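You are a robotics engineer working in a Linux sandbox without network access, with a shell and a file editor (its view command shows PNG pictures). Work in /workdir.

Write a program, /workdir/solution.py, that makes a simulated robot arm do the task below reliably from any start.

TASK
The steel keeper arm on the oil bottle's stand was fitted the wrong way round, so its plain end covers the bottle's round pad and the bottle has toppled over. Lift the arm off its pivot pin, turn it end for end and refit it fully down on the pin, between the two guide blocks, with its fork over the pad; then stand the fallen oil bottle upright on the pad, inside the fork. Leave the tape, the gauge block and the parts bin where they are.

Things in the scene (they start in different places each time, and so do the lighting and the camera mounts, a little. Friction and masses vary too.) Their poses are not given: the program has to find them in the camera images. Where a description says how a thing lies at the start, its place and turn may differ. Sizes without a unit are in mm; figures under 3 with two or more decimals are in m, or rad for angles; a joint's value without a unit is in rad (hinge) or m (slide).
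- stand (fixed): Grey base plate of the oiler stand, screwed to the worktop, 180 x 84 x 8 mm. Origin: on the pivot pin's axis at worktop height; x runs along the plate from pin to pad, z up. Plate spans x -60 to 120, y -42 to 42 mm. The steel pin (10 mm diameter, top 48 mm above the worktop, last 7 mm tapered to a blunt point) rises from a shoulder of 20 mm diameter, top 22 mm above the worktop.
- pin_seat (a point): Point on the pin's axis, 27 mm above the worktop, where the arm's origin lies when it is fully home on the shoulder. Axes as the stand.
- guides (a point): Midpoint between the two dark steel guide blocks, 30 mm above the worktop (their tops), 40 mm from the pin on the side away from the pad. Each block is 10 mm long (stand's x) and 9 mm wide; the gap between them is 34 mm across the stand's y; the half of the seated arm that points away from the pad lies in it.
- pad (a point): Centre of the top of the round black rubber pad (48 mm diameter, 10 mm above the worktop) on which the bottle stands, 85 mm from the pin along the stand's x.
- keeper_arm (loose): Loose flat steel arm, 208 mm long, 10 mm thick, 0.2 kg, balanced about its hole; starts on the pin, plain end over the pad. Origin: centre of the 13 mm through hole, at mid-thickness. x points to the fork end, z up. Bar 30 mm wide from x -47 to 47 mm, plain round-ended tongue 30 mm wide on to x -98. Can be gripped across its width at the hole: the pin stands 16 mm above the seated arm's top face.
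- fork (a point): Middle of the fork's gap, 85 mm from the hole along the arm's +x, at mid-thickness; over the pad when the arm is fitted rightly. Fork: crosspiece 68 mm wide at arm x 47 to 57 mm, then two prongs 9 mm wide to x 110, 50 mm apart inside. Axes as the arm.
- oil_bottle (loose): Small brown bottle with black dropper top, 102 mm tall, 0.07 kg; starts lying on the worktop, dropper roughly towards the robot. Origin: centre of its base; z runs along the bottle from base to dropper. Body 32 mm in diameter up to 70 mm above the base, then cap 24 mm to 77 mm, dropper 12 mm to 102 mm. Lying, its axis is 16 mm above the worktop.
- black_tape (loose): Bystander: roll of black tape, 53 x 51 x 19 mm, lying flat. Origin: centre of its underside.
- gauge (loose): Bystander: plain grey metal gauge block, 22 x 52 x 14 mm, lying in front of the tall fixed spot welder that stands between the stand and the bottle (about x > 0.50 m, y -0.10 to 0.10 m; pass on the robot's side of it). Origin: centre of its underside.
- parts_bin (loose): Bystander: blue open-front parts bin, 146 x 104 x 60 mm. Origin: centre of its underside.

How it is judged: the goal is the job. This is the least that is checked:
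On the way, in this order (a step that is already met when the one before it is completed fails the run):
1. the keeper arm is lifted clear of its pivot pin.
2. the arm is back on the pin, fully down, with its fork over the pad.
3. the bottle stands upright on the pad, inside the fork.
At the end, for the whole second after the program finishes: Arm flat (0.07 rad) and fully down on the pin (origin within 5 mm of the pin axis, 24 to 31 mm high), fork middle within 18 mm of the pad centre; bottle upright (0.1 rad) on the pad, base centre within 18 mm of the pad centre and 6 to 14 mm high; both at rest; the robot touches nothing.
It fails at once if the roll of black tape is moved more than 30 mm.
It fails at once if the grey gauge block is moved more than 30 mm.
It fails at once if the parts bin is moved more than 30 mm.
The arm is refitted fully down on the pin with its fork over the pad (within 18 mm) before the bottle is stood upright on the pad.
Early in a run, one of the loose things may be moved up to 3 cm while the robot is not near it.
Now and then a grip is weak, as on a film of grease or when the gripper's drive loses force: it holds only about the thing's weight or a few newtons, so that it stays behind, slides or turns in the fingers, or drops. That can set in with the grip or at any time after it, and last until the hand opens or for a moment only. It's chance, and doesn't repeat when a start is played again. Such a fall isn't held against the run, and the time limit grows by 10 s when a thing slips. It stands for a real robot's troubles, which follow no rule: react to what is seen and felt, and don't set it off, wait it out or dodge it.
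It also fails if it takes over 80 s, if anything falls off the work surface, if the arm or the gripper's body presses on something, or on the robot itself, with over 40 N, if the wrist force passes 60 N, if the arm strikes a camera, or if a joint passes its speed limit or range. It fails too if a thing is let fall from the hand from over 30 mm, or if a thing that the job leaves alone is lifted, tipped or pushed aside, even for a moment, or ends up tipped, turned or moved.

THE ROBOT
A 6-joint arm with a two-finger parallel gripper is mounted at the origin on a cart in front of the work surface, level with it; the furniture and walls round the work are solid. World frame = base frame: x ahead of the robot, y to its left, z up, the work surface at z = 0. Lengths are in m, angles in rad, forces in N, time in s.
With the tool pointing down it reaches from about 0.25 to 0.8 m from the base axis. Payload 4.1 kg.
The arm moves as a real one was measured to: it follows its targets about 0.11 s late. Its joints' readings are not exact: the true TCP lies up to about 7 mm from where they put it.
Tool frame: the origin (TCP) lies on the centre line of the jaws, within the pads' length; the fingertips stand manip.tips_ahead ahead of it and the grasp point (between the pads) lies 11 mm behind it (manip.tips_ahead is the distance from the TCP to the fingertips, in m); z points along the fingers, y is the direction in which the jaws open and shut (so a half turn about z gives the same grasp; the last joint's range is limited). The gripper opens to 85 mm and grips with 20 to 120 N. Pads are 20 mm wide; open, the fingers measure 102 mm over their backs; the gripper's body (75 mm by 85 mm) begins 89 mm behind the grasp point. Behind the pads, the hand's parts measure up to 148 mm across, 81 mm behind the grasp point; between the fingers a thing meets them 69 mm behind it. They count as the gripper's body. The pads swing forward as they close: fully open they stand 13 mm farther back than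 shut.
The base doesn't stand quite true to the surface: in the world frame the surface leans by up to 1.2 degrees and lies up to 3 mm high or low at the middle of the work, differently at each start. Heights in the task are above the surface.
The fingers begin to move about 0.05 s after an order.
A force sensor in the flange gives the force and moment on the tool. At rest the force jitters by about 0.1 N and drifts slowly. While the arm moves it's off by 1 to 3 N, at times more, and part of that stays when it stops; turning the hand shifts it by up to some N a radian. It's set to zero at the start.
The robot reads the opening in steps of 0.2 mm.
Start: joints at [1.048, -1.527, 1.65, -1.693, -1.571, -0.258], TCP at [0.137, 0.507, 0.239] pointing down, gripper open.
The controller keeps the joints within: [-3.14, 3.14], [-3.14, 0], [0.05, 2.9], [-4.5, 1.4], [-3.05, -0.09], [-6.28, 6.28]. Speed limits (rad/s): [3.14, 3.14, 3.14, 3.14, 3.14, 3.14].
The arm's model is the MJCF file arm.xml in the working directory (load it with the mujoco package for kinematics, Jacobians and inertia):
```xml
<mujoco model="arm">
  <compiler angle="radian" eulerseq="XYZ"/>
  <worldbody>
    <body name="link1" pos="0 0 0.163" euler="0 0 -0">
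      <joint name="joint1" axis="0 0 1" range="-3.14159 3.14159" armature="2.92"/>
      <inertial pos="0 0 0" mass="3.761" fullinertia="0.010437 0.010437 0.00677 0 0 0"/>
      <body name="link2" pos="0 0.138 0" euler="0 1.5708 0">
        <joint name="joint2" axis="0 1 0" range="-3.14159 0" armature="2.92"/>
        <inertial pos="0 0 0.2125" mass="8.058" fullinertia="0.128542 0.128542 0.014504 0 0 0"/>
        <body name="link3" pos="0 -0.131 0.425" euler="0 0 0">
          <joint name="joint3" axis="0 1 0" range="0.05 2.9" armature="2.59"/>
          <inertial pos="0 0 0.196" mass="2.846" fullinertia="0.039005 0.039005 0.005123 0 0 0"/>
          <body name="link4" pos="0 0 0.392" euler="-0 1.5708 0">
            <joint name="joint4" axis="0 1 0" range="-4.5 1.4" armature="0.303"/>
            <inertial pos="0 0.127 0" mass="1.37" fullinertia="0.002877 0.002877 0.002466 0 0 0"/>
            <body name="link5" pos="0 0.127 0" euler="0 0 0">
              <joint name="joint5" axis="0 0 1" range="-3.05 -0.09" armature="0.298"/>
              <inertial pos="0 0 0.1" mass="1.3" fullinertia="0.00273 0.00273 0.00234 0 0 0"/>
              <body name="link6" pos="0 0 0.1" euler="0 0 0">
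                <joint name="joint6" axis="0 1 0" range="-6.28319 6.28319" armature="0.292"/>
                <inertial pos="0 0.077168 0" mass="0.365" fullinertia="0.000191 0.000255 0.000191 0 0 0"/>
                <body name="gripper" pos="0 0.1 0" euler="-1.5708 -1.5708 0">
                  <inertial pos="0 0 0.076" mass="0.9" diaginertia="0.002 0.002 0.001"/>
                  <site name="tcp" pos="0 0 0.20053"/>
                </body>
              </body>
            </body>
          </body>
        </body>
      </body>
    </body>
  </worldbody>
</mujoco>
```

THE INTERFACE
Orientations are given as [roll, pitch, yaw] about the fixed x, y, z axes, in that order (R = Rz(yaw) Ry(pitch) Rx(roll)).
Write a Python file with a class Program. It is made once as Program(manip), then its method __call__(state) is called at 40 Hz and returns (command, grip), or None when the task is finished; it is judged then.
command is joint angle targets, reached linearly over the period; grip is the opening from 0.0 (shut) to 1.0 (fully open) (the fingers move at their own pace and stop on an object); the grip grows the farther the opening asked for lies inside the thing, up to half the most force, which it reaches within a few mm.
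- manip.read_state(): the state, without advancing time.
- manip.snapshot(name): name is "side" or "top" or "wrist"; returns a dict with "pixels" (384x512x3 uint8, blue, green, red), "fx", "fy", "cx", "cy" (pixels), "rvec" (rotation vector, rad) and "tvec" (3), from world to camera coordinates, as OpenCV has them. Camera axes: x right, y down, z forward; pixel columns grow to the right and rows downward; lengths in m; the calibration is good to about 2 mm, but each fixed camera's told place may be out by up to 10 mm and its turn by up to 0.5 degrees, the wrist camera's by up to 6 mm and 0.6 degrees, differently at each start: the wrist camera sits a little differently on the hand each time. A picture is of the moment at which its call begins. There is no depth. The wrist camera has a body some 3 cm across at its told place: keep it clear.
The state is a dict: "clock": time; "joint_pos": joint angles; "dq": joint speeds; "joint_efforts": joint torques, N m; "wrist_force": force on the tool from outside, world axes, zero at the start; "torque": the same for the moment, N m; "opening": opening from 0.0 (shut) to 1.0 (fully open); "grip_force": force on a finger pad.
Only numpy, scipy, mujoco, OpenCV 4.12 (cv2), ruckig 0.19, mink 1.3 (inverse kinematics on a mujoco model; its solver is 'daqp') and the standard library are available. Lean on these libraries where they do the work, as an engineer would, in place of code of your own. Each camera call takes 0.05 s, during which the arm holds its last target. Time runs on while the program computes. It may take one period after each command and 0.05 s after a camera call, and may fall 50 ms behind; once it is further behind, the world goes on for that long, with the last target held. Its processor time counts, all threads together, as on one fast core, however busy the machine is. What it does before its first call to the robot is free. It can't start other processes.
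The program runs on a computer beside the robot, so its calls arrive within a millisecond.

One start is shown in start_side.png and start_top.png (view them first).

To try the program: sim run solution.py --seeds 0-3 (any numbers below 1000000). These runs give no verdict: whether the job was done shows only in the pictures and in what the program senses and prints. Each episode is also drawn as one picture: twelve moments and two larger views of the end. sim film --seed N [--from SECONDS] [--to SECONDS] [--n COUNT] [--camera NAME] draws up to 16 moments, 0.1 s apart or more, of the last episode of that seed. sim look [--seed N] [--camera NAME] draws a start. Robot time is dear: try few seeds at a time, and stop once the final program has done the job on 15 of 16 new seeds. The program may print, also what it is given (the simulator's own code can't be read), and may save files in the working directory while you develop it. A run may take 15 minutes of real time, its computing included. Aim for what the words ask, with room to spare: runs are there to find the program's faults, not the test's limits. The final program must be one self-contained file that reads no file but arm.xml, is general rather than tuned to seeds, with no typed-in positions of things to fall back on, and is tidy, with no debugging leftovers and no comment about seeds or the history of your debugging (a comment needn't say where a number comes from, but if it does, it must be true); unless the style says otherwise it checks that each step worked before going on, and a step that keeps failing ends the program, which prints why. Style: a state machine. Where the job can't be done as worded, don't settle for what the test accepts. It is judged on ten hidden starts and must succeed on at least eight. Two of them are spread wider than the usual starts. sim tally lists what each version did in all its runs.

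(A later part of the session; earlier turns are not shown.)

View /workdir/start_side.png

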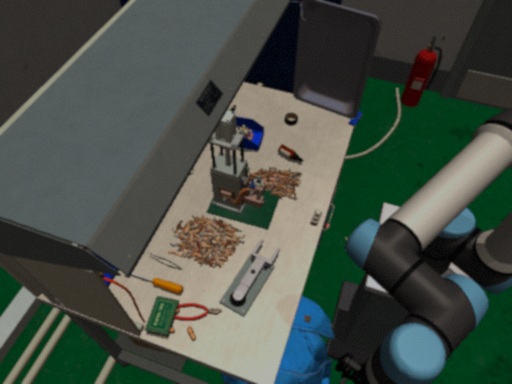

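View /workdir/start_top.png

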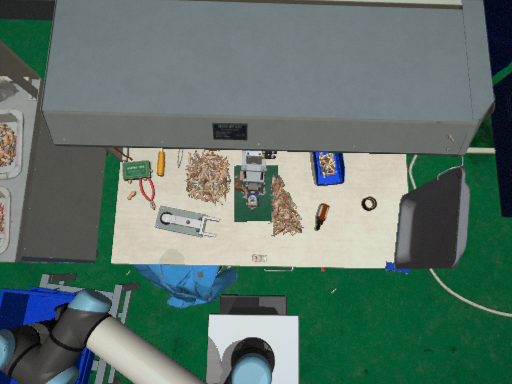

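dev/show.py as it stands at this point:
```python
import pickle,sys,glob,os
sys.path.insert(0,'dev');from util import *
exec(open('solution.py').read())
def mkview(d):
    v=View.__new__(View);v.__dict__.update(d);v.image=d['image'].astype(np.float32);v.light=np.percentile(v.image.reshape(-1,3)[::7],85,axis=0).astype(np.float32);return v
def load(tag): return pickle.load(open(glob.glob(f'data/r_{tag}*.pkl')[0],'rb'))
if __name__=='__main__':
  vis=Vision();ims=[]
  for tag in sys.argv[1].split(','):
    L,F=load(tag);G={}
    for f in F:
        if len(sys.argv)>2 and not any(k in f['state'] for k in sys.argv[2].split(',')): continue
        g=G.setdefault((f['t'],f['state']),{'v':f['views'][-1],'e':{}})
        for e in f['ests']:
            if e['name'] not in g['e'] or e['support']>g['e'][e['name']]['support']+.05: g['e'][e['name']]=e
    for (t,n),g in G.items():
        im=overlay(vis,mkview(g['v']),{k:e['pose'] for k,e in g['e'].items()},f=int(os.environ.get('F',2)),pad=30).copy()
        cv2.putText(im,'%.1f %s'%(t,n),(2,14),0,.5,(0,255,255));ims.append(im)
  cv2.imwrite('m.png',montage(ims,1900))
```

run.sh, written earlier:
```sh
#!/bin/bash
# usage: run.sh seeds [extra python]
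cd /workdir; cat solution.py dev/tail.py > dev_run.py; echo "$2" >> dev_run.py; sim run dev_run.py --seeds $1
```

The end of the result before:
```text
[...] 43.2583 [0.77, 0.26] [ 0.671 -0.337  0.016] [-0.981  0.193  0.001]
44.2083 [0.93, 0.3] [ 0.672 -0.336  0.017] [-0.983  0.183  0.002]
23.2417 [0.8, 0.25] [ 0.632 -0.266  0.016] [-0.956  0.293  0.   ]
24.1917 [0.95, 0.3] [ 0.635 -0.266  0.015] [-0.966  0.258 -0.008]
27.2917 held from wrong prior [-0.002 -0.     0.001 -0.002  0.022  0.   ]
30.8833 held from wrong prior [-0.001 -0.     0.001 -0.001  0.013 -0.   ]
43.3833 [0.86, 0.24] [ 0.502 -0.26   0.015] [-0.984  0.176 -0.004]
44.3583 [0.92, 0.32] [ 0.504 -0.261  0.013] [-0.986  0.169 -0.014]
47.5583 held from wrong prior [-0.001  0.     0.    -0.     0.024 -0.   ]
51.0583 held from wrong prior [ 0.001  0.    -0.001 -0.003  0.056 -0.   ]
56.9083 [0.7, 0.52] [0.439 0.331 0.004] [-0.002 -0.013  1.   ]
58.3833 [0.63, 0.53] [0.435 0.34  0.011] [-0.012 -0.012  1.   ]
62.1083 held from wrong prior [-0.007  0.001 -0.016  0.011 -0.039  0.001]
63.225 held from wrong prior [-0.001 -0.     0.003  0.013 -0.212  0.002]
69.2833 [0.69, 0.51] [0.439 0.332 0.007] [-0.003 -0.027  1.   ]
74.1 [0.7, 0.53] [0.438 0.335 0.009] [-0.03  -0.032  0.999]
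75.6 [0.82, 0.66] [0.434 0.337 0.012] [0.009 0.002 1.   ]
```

```bash
cd /workdir; dev/run.sh 4-7
```

```text
seed 4: ran (33.02 s, 1.22 s of it while the program computed)
  peaks (forces smoothed over 0.04 s; joint_speed as a share of its limit): {'wrist_N': 8.94, 'joint_speed': 0.63}
  printed:
    tag 2250692_1516
    0.0 survey gap 84.9 gf 0
    1.0 calibrate gap 84.9 gf 0
         fit stand sup 0.94 d=[-0.1 -0.4 -0.3] mm [ 0.    -0.002 -0.006]
         fit keeper sup 0.86 d=[0.1 0.7 0.3] mm [-0.    -0.003 -0.023]
         height err -5.9 mount [ 0.071  -0.0085 -0.1795]
    6.0 grip_keeper gap 84.9 gf 0 [ 0.52   0.217  0.006  0.459  0.888  0.002 -0.001 -0.002  1.   ]
    8.2 lift_keeper gap 26.0 gf 61
         best keeper #0 of [0.83 0.8  0.83] d0=[-0.2  0.6  0.2] [ 0. -0.  0.]
    9.1 turn_keeper gap 28.0 gf 28
    11.4 seat_keeper gap 28.0 gf 28
         best keeper #0 of [0.85 0.73 0.79] d0=[0.1 0.1 0.4] [ 0. -0.  0.]
         fit stand sup 0.98 d=[ 0.3  0.2 -0.2] mm [ 0.     0.001 -0.   ]
    15.1 inspect_keeper gap 48.1 gf 0
         fit keeper sup 0.89 d=[-0.8 -0.5 -0.6] mm [-0.001  0.006 -0.003]
    16.2 find_bottle gap 48.1 gf 0
    16.5 grip_bottle gap 48.1 gf 0
         best bottle #0 of [0.92] d0=[-4.1 -2.9  1.8] [-0.01  0.01  0.  ]
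         best bottle #0 of [0.86] d0=[-9.3 -1.3  5.3] [-0.   -0.02 -0.  ]
    22.9 lift_bottle gap 27.0 gf 62 [ 0.541 -0.295  0.025 -0.016  0.002 -1.    -0.995  0.097  0.016]
         best bottle #0 of [0.97 0.52 0.97 0.97 0.52] d0=[ 0.8 -0.2 -0.3] [-0.   -0.01 -0.  ]
    23.7 carry_bottle gap 31.1 gf 6
    27.0 place_bottle gap 26.0 gf 65
         best bottle #4 of [0.59 0.55 0.52 0.55 0.9 ] d0=[15.7  0.  -0. ] [-0.   -0.18 -0.  ]
         fit stand sup 0.78 d=[ 0.1  1.3 -0.2] mm [0.    0.001 0.001]
         contact [-1.2  0.5  4.7] short of goal 7.8
    30.4 inspect_bottle gap 57.9 gf 0
         best bottle #0 of [0.83 0.86] d0=[ 1.4  1.4 -0. ] [ 0.   -0.01 -0.  ]
    Done after 31.7 s.
    bottle scores [0.81, 0.45, 0.92, 0.27, 0.95, 0.32, 0.88, 0.85, 0.85]
    final bottle [ 1.3849  1.3935 -0.0355] [-0.0024 -0.0061  1.    ] keeper [-0.0009 -0.0018 -0.0005 -0.0018  0.0051 -0.0042]
seed 5: ran (41.13 s, 1.3 s of it while the program computed)
  peaks (forces smoothed over 0.04 s; joint_speed as a share of its limit): {'wrist_N': 9.85, 'joint_speed': 0.7}
  printed:
    tag 2250692_1517
    0.0 survey gap 84.9 gf 0
    1.0 calibrate gap 84.9 gf 0
         fit stand sup 0.97 d=[-4.5  1.4  1.1] mm [ 0.001 -0.006  0.007]
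         fit keeper sup 0.92 d=[ 5.  -1.6  2.1] mm [-0.001  0.003 -0.02 ]
         height err -3.8 mount [ 0.0674 -0.0086 -0.179 ]
    6.1 grip_keeper gap 84.9 gf 0 [ 0.495  0.172  0.005  0.261  0.965  0.006 -0.001 -0.006  1.   ]
    8.2 lift_keeper gap 26.0 gf 61
         best keeper #0 of [0.86 0.92 0.8 ] d0=[-0.1  0.4 -0.2] [0. 0. 0.]
    9.1 turn_keeper gap 26.0 gf 60
    10.6 s: turn_keeper failed: the thing slipped out of the fingers
    10.6 free_keeper gap 0.0 gf 0
    11.4 inspect_keeper gap 48.1 gf 0
         fit keeper sup 0.31 d=[-1.1  0.2  1.2] mm [-0.     0.004  0.005]
    12.3 s: inspect_keeper failed: the keeper is not seen seated with its fork over the pad
    12.4 find_keeper gap 48.1 gf 0
         best keeper #0 of [0.81 0.82] d0=[-0.4 -0.6 -2.3] [-0.   -0.03  0.  ]
    13.7 grip_keeper gap 84.9 gf 0 [ 0.495  0.172  0.005  0.261  0.965  0.006 -0.001 -0.006  1.   ]
    16.5 lift_keeper gap 26.0 gf 61
         best keeper #0 of [0.78 0.67 0.68] d0=[ 0.   0.1 -0.3] [0.   0.   0.01]
    17.4 turn_keeper gap 26.0 gf 61
    19.1 seat_keeper gap 26.0 gf 61
         best keeper #0 of [0.66 0.55 0.62] d0=[ 0.1 -0.   0.1] [ 0.  0. -0.]
         fit stand sup 1.00 d=[ 0.2  0.1 -0.2] mm [ 0.     0.001 -0.   ]
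         contact [-2.3 -0.5  9.4] short of goal 3.8
    22.5 inspect_keeper gap 48.1 gf 0
         fit keeper sup 0.81 d=[-0.  -0.2 -1.6] mm [ 0.001 -0.004  0.005]
    23.6 find_bottle gap 48.1 gf 0
    23.9 grip_bottle gap 48.1 gf 0
         best bottle #0 of [0.84] d0=[ 1.8  2.3 -2.1] [ 0.02 -0.    0.  ]
         best bottle #0 of [0.84] d0=[ 1.9 -4.5 -2.5] [-0.05  0.   -0.  ]
    30.8 lift_bottle gap 27.2 gf 63 [ 0.558 -0.299  0.014  0.001 -0.001 -1.    -0.773  0.635 -0.002]
         best bottle #0 of [0.97 0.97 0.55 0.55 0.55] d0=[-0.1  0.  -0.1] [0. 0. 0.]
    31.7 carry_bottle gap 27.2 gf 62
    35.4 place_bottle gap 27.2 gf 62
         best bottle #0 of [0.95 0.97 0.97 0.87 0.87] d0=[ 0.5 -0.2 -0.6] [-0. -0. -0.]
         fit stand sup 0.76 d=[-0.7  1.4 -0.1] mm [ 0.  0. -0.]
         contact [-1.2 -0.8  4.3] short of goal 8.9
    38.6 inspect_bottle gap 57.9 gf 0
         best bottle #0 of [0.91 0.91] d0=[-1.1  0.8 -0.2] [-0.01 -0.01 -0.  ]
    Done after 39.8 s.
    bottle scores [0.77, 0.36, 0.93, 0.36, 0.93, 0.31, 0.84, 0.79, 0.88]
    final bottle [-1.1168  0.8278 -0.1678] [-0.0076 -0.0098  0.9999] keeper [ 0.0007 -0.0016 -0.0015  0.0005 -0.0037  0.0054]
seed 6: ran (42.98 s, 3.32 s of it while the program computed)
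  peaks (forces smoothed over 0.04 s; joint_speed as a share of its limit): {'wrist_N': 9.89, 'joint_speed': 0.72}
  printed:
    tag 2250694_1519
    0.0 survey gap 84.9 gf 0
    1.1 calibrate gap 84.9 gf 0
         fit stand sup 0.97 d=[-0.4  2.3  7.6] mm [ 0.002 -0.003  0.013]
         fit keeper sup 0.87 d=[ 0.5 -1.9  8.7] mm [ 0.001 -0.001  0.006]
         height err 1.0 mount [ 0.0722 -0.0096 -0.1769]
    6.0 grip_keeper gap 84.9 gf 0 [ 0.449  0.182  0.007  0.157  0.988  0.003  0.001 -0.003  1.   ]
    8.2 lift_keeper gap 26.0 gf 61
         best keeper #0 of [0.74 0.81 0.7 ] d0=[0.4 0.5 0.2] [-0. -0.  0.]
    9.1 turn_keeper gap 26.0 gf 60
    11.5 seat_keeper gap 26.0 gf 60
         best keeper #0 of [0.67 0.68 0.61] d0=[-0.  -0.1  0.1] [-0. -0.  0.]
         fit stand sup 1.00 d=[-0.   0.1 -0.2] mm [ 0.     0.001 -0.   ]
         contact [-0.4 -0.8  6.6] short of goal 5.8
    14.7 inspect_keeper gap 48.1 gf 0
         fit keeper sup 0.81 d=[-0.9 -0.1 -0.7] mm [-0.001  0.003 -0.004]
    15.7 find_bottle gap 48.1 gf 0
    16.6 s: find_bottle failed: no camera shows the bottle
    16.6 clear_view gap 48.1 gf 0
    18.9 find_bottle gap 48.1 gf 0
    19.6 s: find_bottle failed: no camera shows the bottle
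    19.7 clear_view gap 48.1 gf 0
    22.9 find_bottle gap 48.1 gf 0
    23.6 s: find_bottle failed: no camera shows the bottle
    23.6 clear_view gap 48.1 gf 0
    26.8 find_bottle gap 48.1 gf 0
    27.6 grip_bottle gap 48.1 gf 0
         best bottle #0 of [1.] d0=[-0.5 -3.7 -1.5] [-0.03 -0.    0.  ]
         best bottle #0 of [0.63] d0=[-0.7 -1.1  0.5] [-0.03 -0.    0.  ]
    32.7 lift_bottle gap 27.8 gf 61 [ 0.581 -0.309  0.017 -0.003 -0.002 -1.    -0.842 -0.539  0.003]
         best bottle #0 of [1.   1.   1.   0.94 0.88] d0=[-0.8  0.1 -1.4] [-0.   -0.01 -0.  ]
    33.6 carry_bottle gap 27.8 gf 60
    37.0 place_bottle gap 27.8 gf 60
         best bottle #0 of [1.   0.94 0.79 0.52 0.97] d0=[-0.2  0.1 -0. ] [ 0. -0.  0.]
         fit stand sup 0.81 d=[-0.6  1.5 -0.2] mm [0. 0. 0.]
         contact [-1.3 -0.5  4.8] short of goal 6.9
    40.4 inspect_bottle gap 57.9 gf 0
         best bottle #0 of [1. 1.] d0=[ 1.7  1.4 -0.1] [-0.   -0.01 -0.  ]
    Done after 41.6 s.
    bottle scores [0.41, 0.31, 0.41, 0.36, 0.58, 0.44, 0.36, 0.32, 0.53, 0.42, 0.59, 0.43, 0.42, 0.43, 0.5, 0.44, 0.54, 0.43, 0.36, 0.33, 0.53, 0.42, 0.6, 0.44, 0.94, 0.38, 0.89, 0.65, 0.91, 0.82, 0.91]
    final bottle [ 1.6747  1.4245 -0.1267] [-0.0035 -0.0076  1.    ] keeper [-0.0003 -0.0016 -0.0006 -0.0011  0.0026 -0.0038]
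seed 7: ran (36.09 s, 1.92 s of it while the program computed)
  peaks (forces smoothed over 0.04 s; joint_speed as a share of its limit): {'wrist_N': 11.49, 'joint_speed': 0.71}
  printed:
    tag 2250695_1521
    0.0 survey gap 84.9 gf 0
    1.0 calibrate gap 84.9 gf 0
         fit stand sup 0.97 d=[ 0.9 -0.9  5.6] mm [ 0.001 -0.007 -0.017]
         fit keeper sup 0.92 d=[-0.3  0.6  5.7] mm [-0.     0.002  0.003]
         height err -1.7 mount [ 0.0713 -0.0055 -0.1777]
    5.8 grip_keeper gap 84.9 gf 0 [ 0.426  0.221  0.007  0.313  0.95   0.007 -0.001 -0.007  1.   ]
    8.0 lift_keeper gap 26.0 gf 61
         best keeper #0 of [0.92 0.93 0.93] d0=[ 0.   0.3 -0.4] [0. 0. 0.]
    8.9 turn_keeper gap 26.0 gf 60
    11.3 seat_keeper gap 26.0 gf 60
         best keeper #0 of [0.89 0.89 0.89] d0=[-0.2 -0.  -0.3] [0. 0. 0.]
         fit stand sup 1.00 d=[-0.   0.  -0.2] mm [-0.     0.     0.001]
         contact [-2.1 -1.7  9.9] short of goal 4.1
    14.7 inspect_keeper gap 48.1 gf 0
         fit keeper sup 0.88 d=[-0.8 -0.1 -3.5] mm [0.    0.011 0.001]
    15.8 s: inspect_keeper failed: the keeper is not seen seated with its fork over the pad
    15.9 find_keeper gap 48.1 gf 0
         best keeper #0 of [0.77 0.72] d0=[-0.3 -0.3 -1.7] [0.   0.02 0.  ]
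         best keeper #0 of [0.53 0.29 0.49 0.38 0.3  0.28] d0=[-1.  -0.3  1. ] [-0.   -0.05  0.  ]
    17.2 find_bottle gap 84.9 gf 0
    18.2 grip_bottle gap 84.9 gf 0
         best bottle #0 of [0.94] d0=[-1.   0.7 -2.4] [-0.02  0.01 -0.  ]
         best bottle #0 of [0.91] d0=[-0.9 -1.9  0. ] [-0.02  0.01  0.  ]
    25.7 lift_bottle gap 27.4 gf 63 [ 0.601 -0.26   0.017  0.004 -0.003 -1.    -0.845  0.534 -0.005]
         best bottle #0 of [0.85 0.79 0.87 0.85 0.87] d0=[-1.   0.3 -0.3] [-0.    0.01 -0.  ]
    26.6 carry_bottle gap 27.4 gf 62
    30.2 place_bottle gap 27.4 gf 62
         best bottle #0 of [0.97 0.95 1.   1.   1.  ] d0=[ 0.6 -0.3 -0.7] [-0. -0.  0.]
         fit stand sup 0.75 d=[-0.7  1.9 -0.1] mm [ 0.    -0.    -0.002]
         contact [-0.5  0.2  4.7] short of goal 7.9
    33.5 inspect_bottle gap 57.9 gf 0
         best bottle #0 of [0.84 0.8 ] d0=[-0.4  1.6  0. ] [-0.   -0.01  0.  ]
    Done after 34.7 s.
    bottle scores [0.91, 0.38, 0.94, 0.32, 0.94, 0.31, 0.82, 0.8, 0.88]
    final bottle [-0.3893  1.5586  0.0153] [-0.0074 -0.0148  0.9999] keeper [ 0.0019 -0.0019  0.0014  0.0124 -0.026   0.0069]
seed 4 drawn, picture: /workdir/pics/film_9_4.png
seed 5 drawn, picture: /workdir/pics/film_9_5.png
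seed 6 drawn, picture: /workdir/pics/film_9_6.png
seed 7 drawn, picture: /workdir/pics/film_9_7.png
4 run
```

```bash
cd /workdir; F=2 python dev/show.py 2250692_1516,2250694_1519,2250695_1521 seat,inspect,bottle; sim look --seed 6 --camera top; cat > dev/t5.py <<'E'
import sys;sys.path.insert(0,'dev')
from show import *
np.set_printoptions(precision=1,suppress=True,linewidth=170)
for tag in sys.argv[1:]:
    L,F=load(tag);last=None
    for n,st,q,g in L:
        k=(n,round(st['grip_force']/6),round(st['opening']*85/1.5))
        if g==0 and k!=last: print('%.2f %s gap %.1f gf %.1f'%(st['clock'],n,st['opening']*85,st['grip_force']),st['wrist_force'])
        last=k
E
python dev/t5.py 2250692_1516 2250692_1517 | grep -v grip_
```

View /workdir/m.png

View /workdir/pics/film_9_6.png

```text
picture: /workdir/pics/look_9.png
8.15 lift_keeper gap 26.0 gf 61.4 [5.2 3.4 5.9]
8.28 lift_keeper gap 27.6 gf 37.7 [ 5.8  3.6 -2.9]
8.30 lift_keeper gap 28.4 gf 23.6 [ 5.5  3.7 -2.9]
8.57 lift_keeper gap 28.2 gf 27.5 [ 4.6  2.4 -3.3]
9.07 turn_keeper gap 28.0 gf 28.1 [ 5.4  2.4 -2.6]
11.45 seat_keeper gap 28.0 gf 28.1 [ 0.   1.6 -1.9]
22.87 lift_bottle gap 27.0 gf 61.8 [-0.3  5.1  2.8]
23.72 lift_bottle gap 30.5 gf 17.4 [-0.1  3.8 -2.9]
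23.74 carry_bottle gap 31.1 gf 6.5 [-0.2  3.6 -3. ]
23.82 carry_bottle gap 26.0 gf 65.5 [-0.1  3.5 -3.2]
27.04 place_bottle gap 26.0 gf 65.2 [0.7 1.  0.2]
8.21 lift_keeper gap 26.0 gf 61.1 [ 0.8 -4.5  8.1]
9.13 turn_keeper gap 26.0 gf 60.3 [ 2.  -3.6 -2.3]
9.93 turn_keeper gap 27.8 gf 37.0 [-0.  -3.9 -3. ]
9.96 turn_keeper gap 29.2 gf 9.7 [-0.6 -3.6 -1.6]
9.98 turn_keeper gap 29.2 gf 8.9 [ 0.2 -4.2 -0.7]
10.03 turn_keeper gap 25.4 gf 0.0 [-0.9 -4.4  0.7]
10.06 turn_keeper gap 19.3 gf 0.0 [ 0.1 -4.8  0.5]
10.08 turn_keeper gap 13.2 gf 0.0 [-0.8 -4.9  0.2]
10.11 turn_keeper gap 7.3 gf 0.0 [ 0.7 -3.5  0. ]
10.13 turn_keeper gap 1.8 gf 0.0 [ 0.2 -2.8  0.4]
10.16 turn_keeper gap 0.4 gf 0.0 [-0.7 -3.4 -0.2]
10.61 free_keeper gap 0.0 gf 0.0 [-0.9 -2.8 -0.7]
16.46 lift_keeper gap 26.0 gf 61.2 [-1.2 -3.9  7. ]
17.41 turn_keeper gap 26.0 gf 60.5 [-0.8 -3.3 -2.7]
19.13 seat_keeper gap 26.0 gf 60.6 [ 0.3 -0.3 -2.2]
30.80 lift_bottle gap 27.2 gf 62.6 [-0.1  0.8  3.5]
31.68 carry_bottle gap 27.2 gf 62.3 [-0.  -0.8 -0.9]
35.38 place_bottle gap 27.2 gf 62.3 [-1.9  1.2 -4.1]
```

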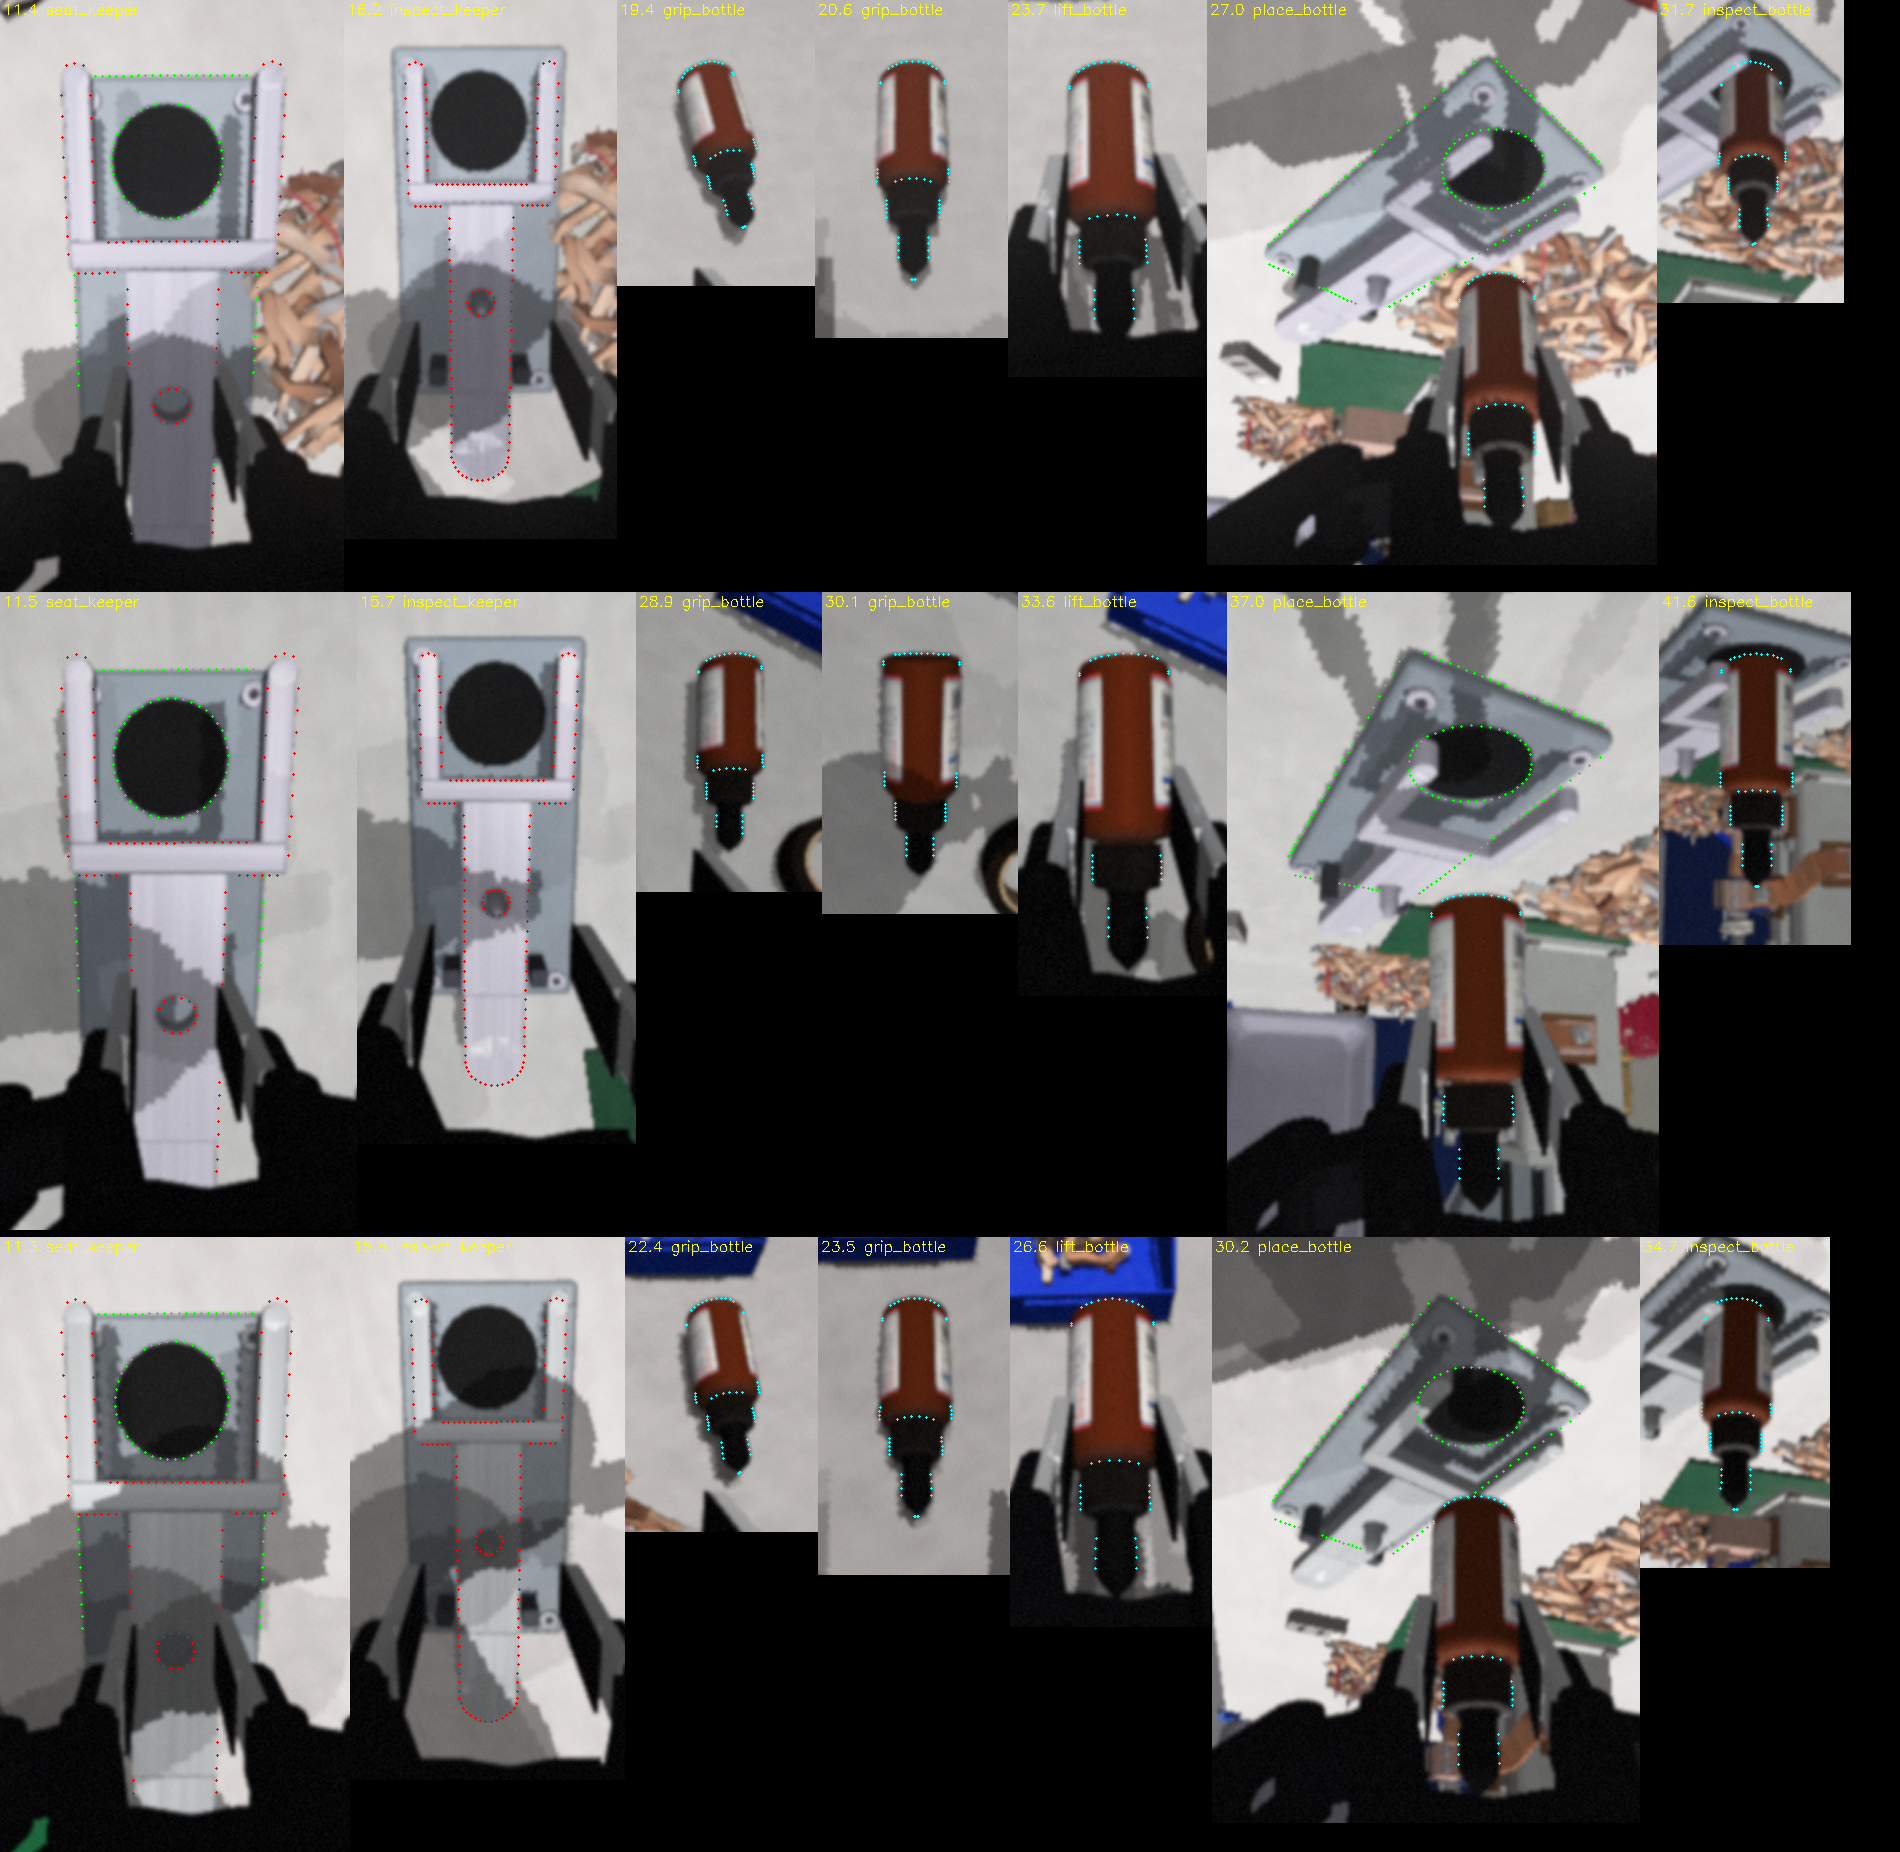

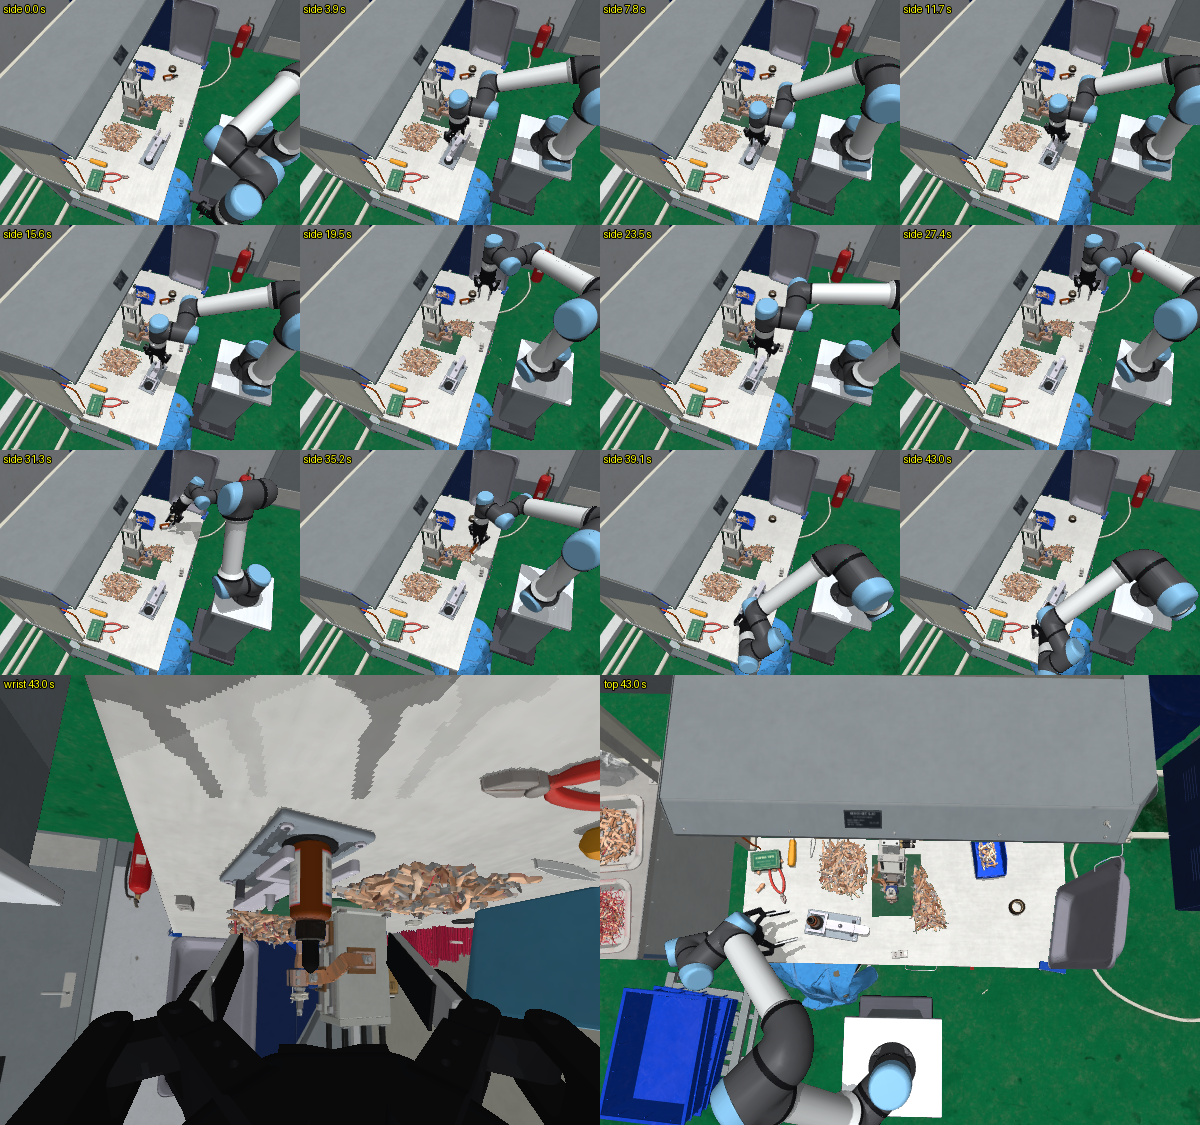

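```bash
cd /workdir; cat > dev/t6.py <<'E'
import sys;sys.path.insert(0,'dev')
from show import *
d=pickle.load(open('data/p0.pkl','rb'));ims=[]
for k in (9,3,6):
    s=dict(d['top']);s['pixels']=cv2.imread(f'pics/look_{k}.png');top=View(s);f=top.bottle_field();print(top.light)
    im=np.hstack([s['pixels'][150:240,290:400],(np.dstack([f[...,1],f[...,0]*0,f[...,0]])*255).astype(np.uint8)[150:240,290:400]])
    ims.append(cv2.resize(im,None,fx=6,fy=6,interpolation=0))
    if k==9:print(s['pixels'][178:200:2,326:346:2].reshape(11,-1))
cv2.imwrite('m.png',np.vstack(ims))
E
python dev/t6.py
```

View /workdir/m.png

```text
[193. 180. 179.]
[[196 200 198 198 200 201  95  72  68 210  94  64 218 101  71 218  97  66
  196  87  61 176  86  66 192  93  76 184  90  71]
 [196 196 197 196 197 197 112 101  98 121  76  64 115  87  77 100  68  62
  127  78  68 143 107  98 129 103  97 137 130 129]
 [199 202 201 200 202 200 196 197 197 196 198 197 194 196 196 141 140 141
  184 185 185 189 190 191 190 193 191 193 193 193]
 [200 201 202 202 202 203 200 202 201 200 201 201 201 203 202 198 200 200
  199 201 201 197 199 198 197 197 197 199 201 200]
 [196 197 197 198 199 199 197 201 198 199 200 201 200 202 202 197 198 198
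  196 197 197 197 196 195 197 198 196 199 200 199]
 [195 197 196 197 199 199 202 203 203 205 205 205 202 204 202 201 202 201
  198 199 198 196 199 197 200 201 201 199 202 201]
 [197 199 199 197 199 198 197 200 199 196 199 196 200 201 201 196 197 198
  197 198 196 197 198 198 200 201 200 196 198 195]
 [200 201 200 200 201 201 198 201 201 201 203 202 200 202 200 202 203 203
  199 203 202 197 199 199 202 204 203 196 200 198]
 [198 199 201 196 197 197 196 196 196 198 200 199 203 203 202 203 205 202
  203 202 202 199 200 198 203 205 203 198 201 200]
 [197 198 199 197 195 196 198 199 199 203 203 203 202 203 203 202 204 202
  192 193 193 103 109 137  62  72 113 189 192 193]
 [197 199 200 200 200 199 199 200 201 199 199 201 197 201 199 139 145 153
   69  81 118  59  75 130  62  74 121 134 142 155]]
[189.10156 186.      191.     ]
[205. 190. 192.]
```

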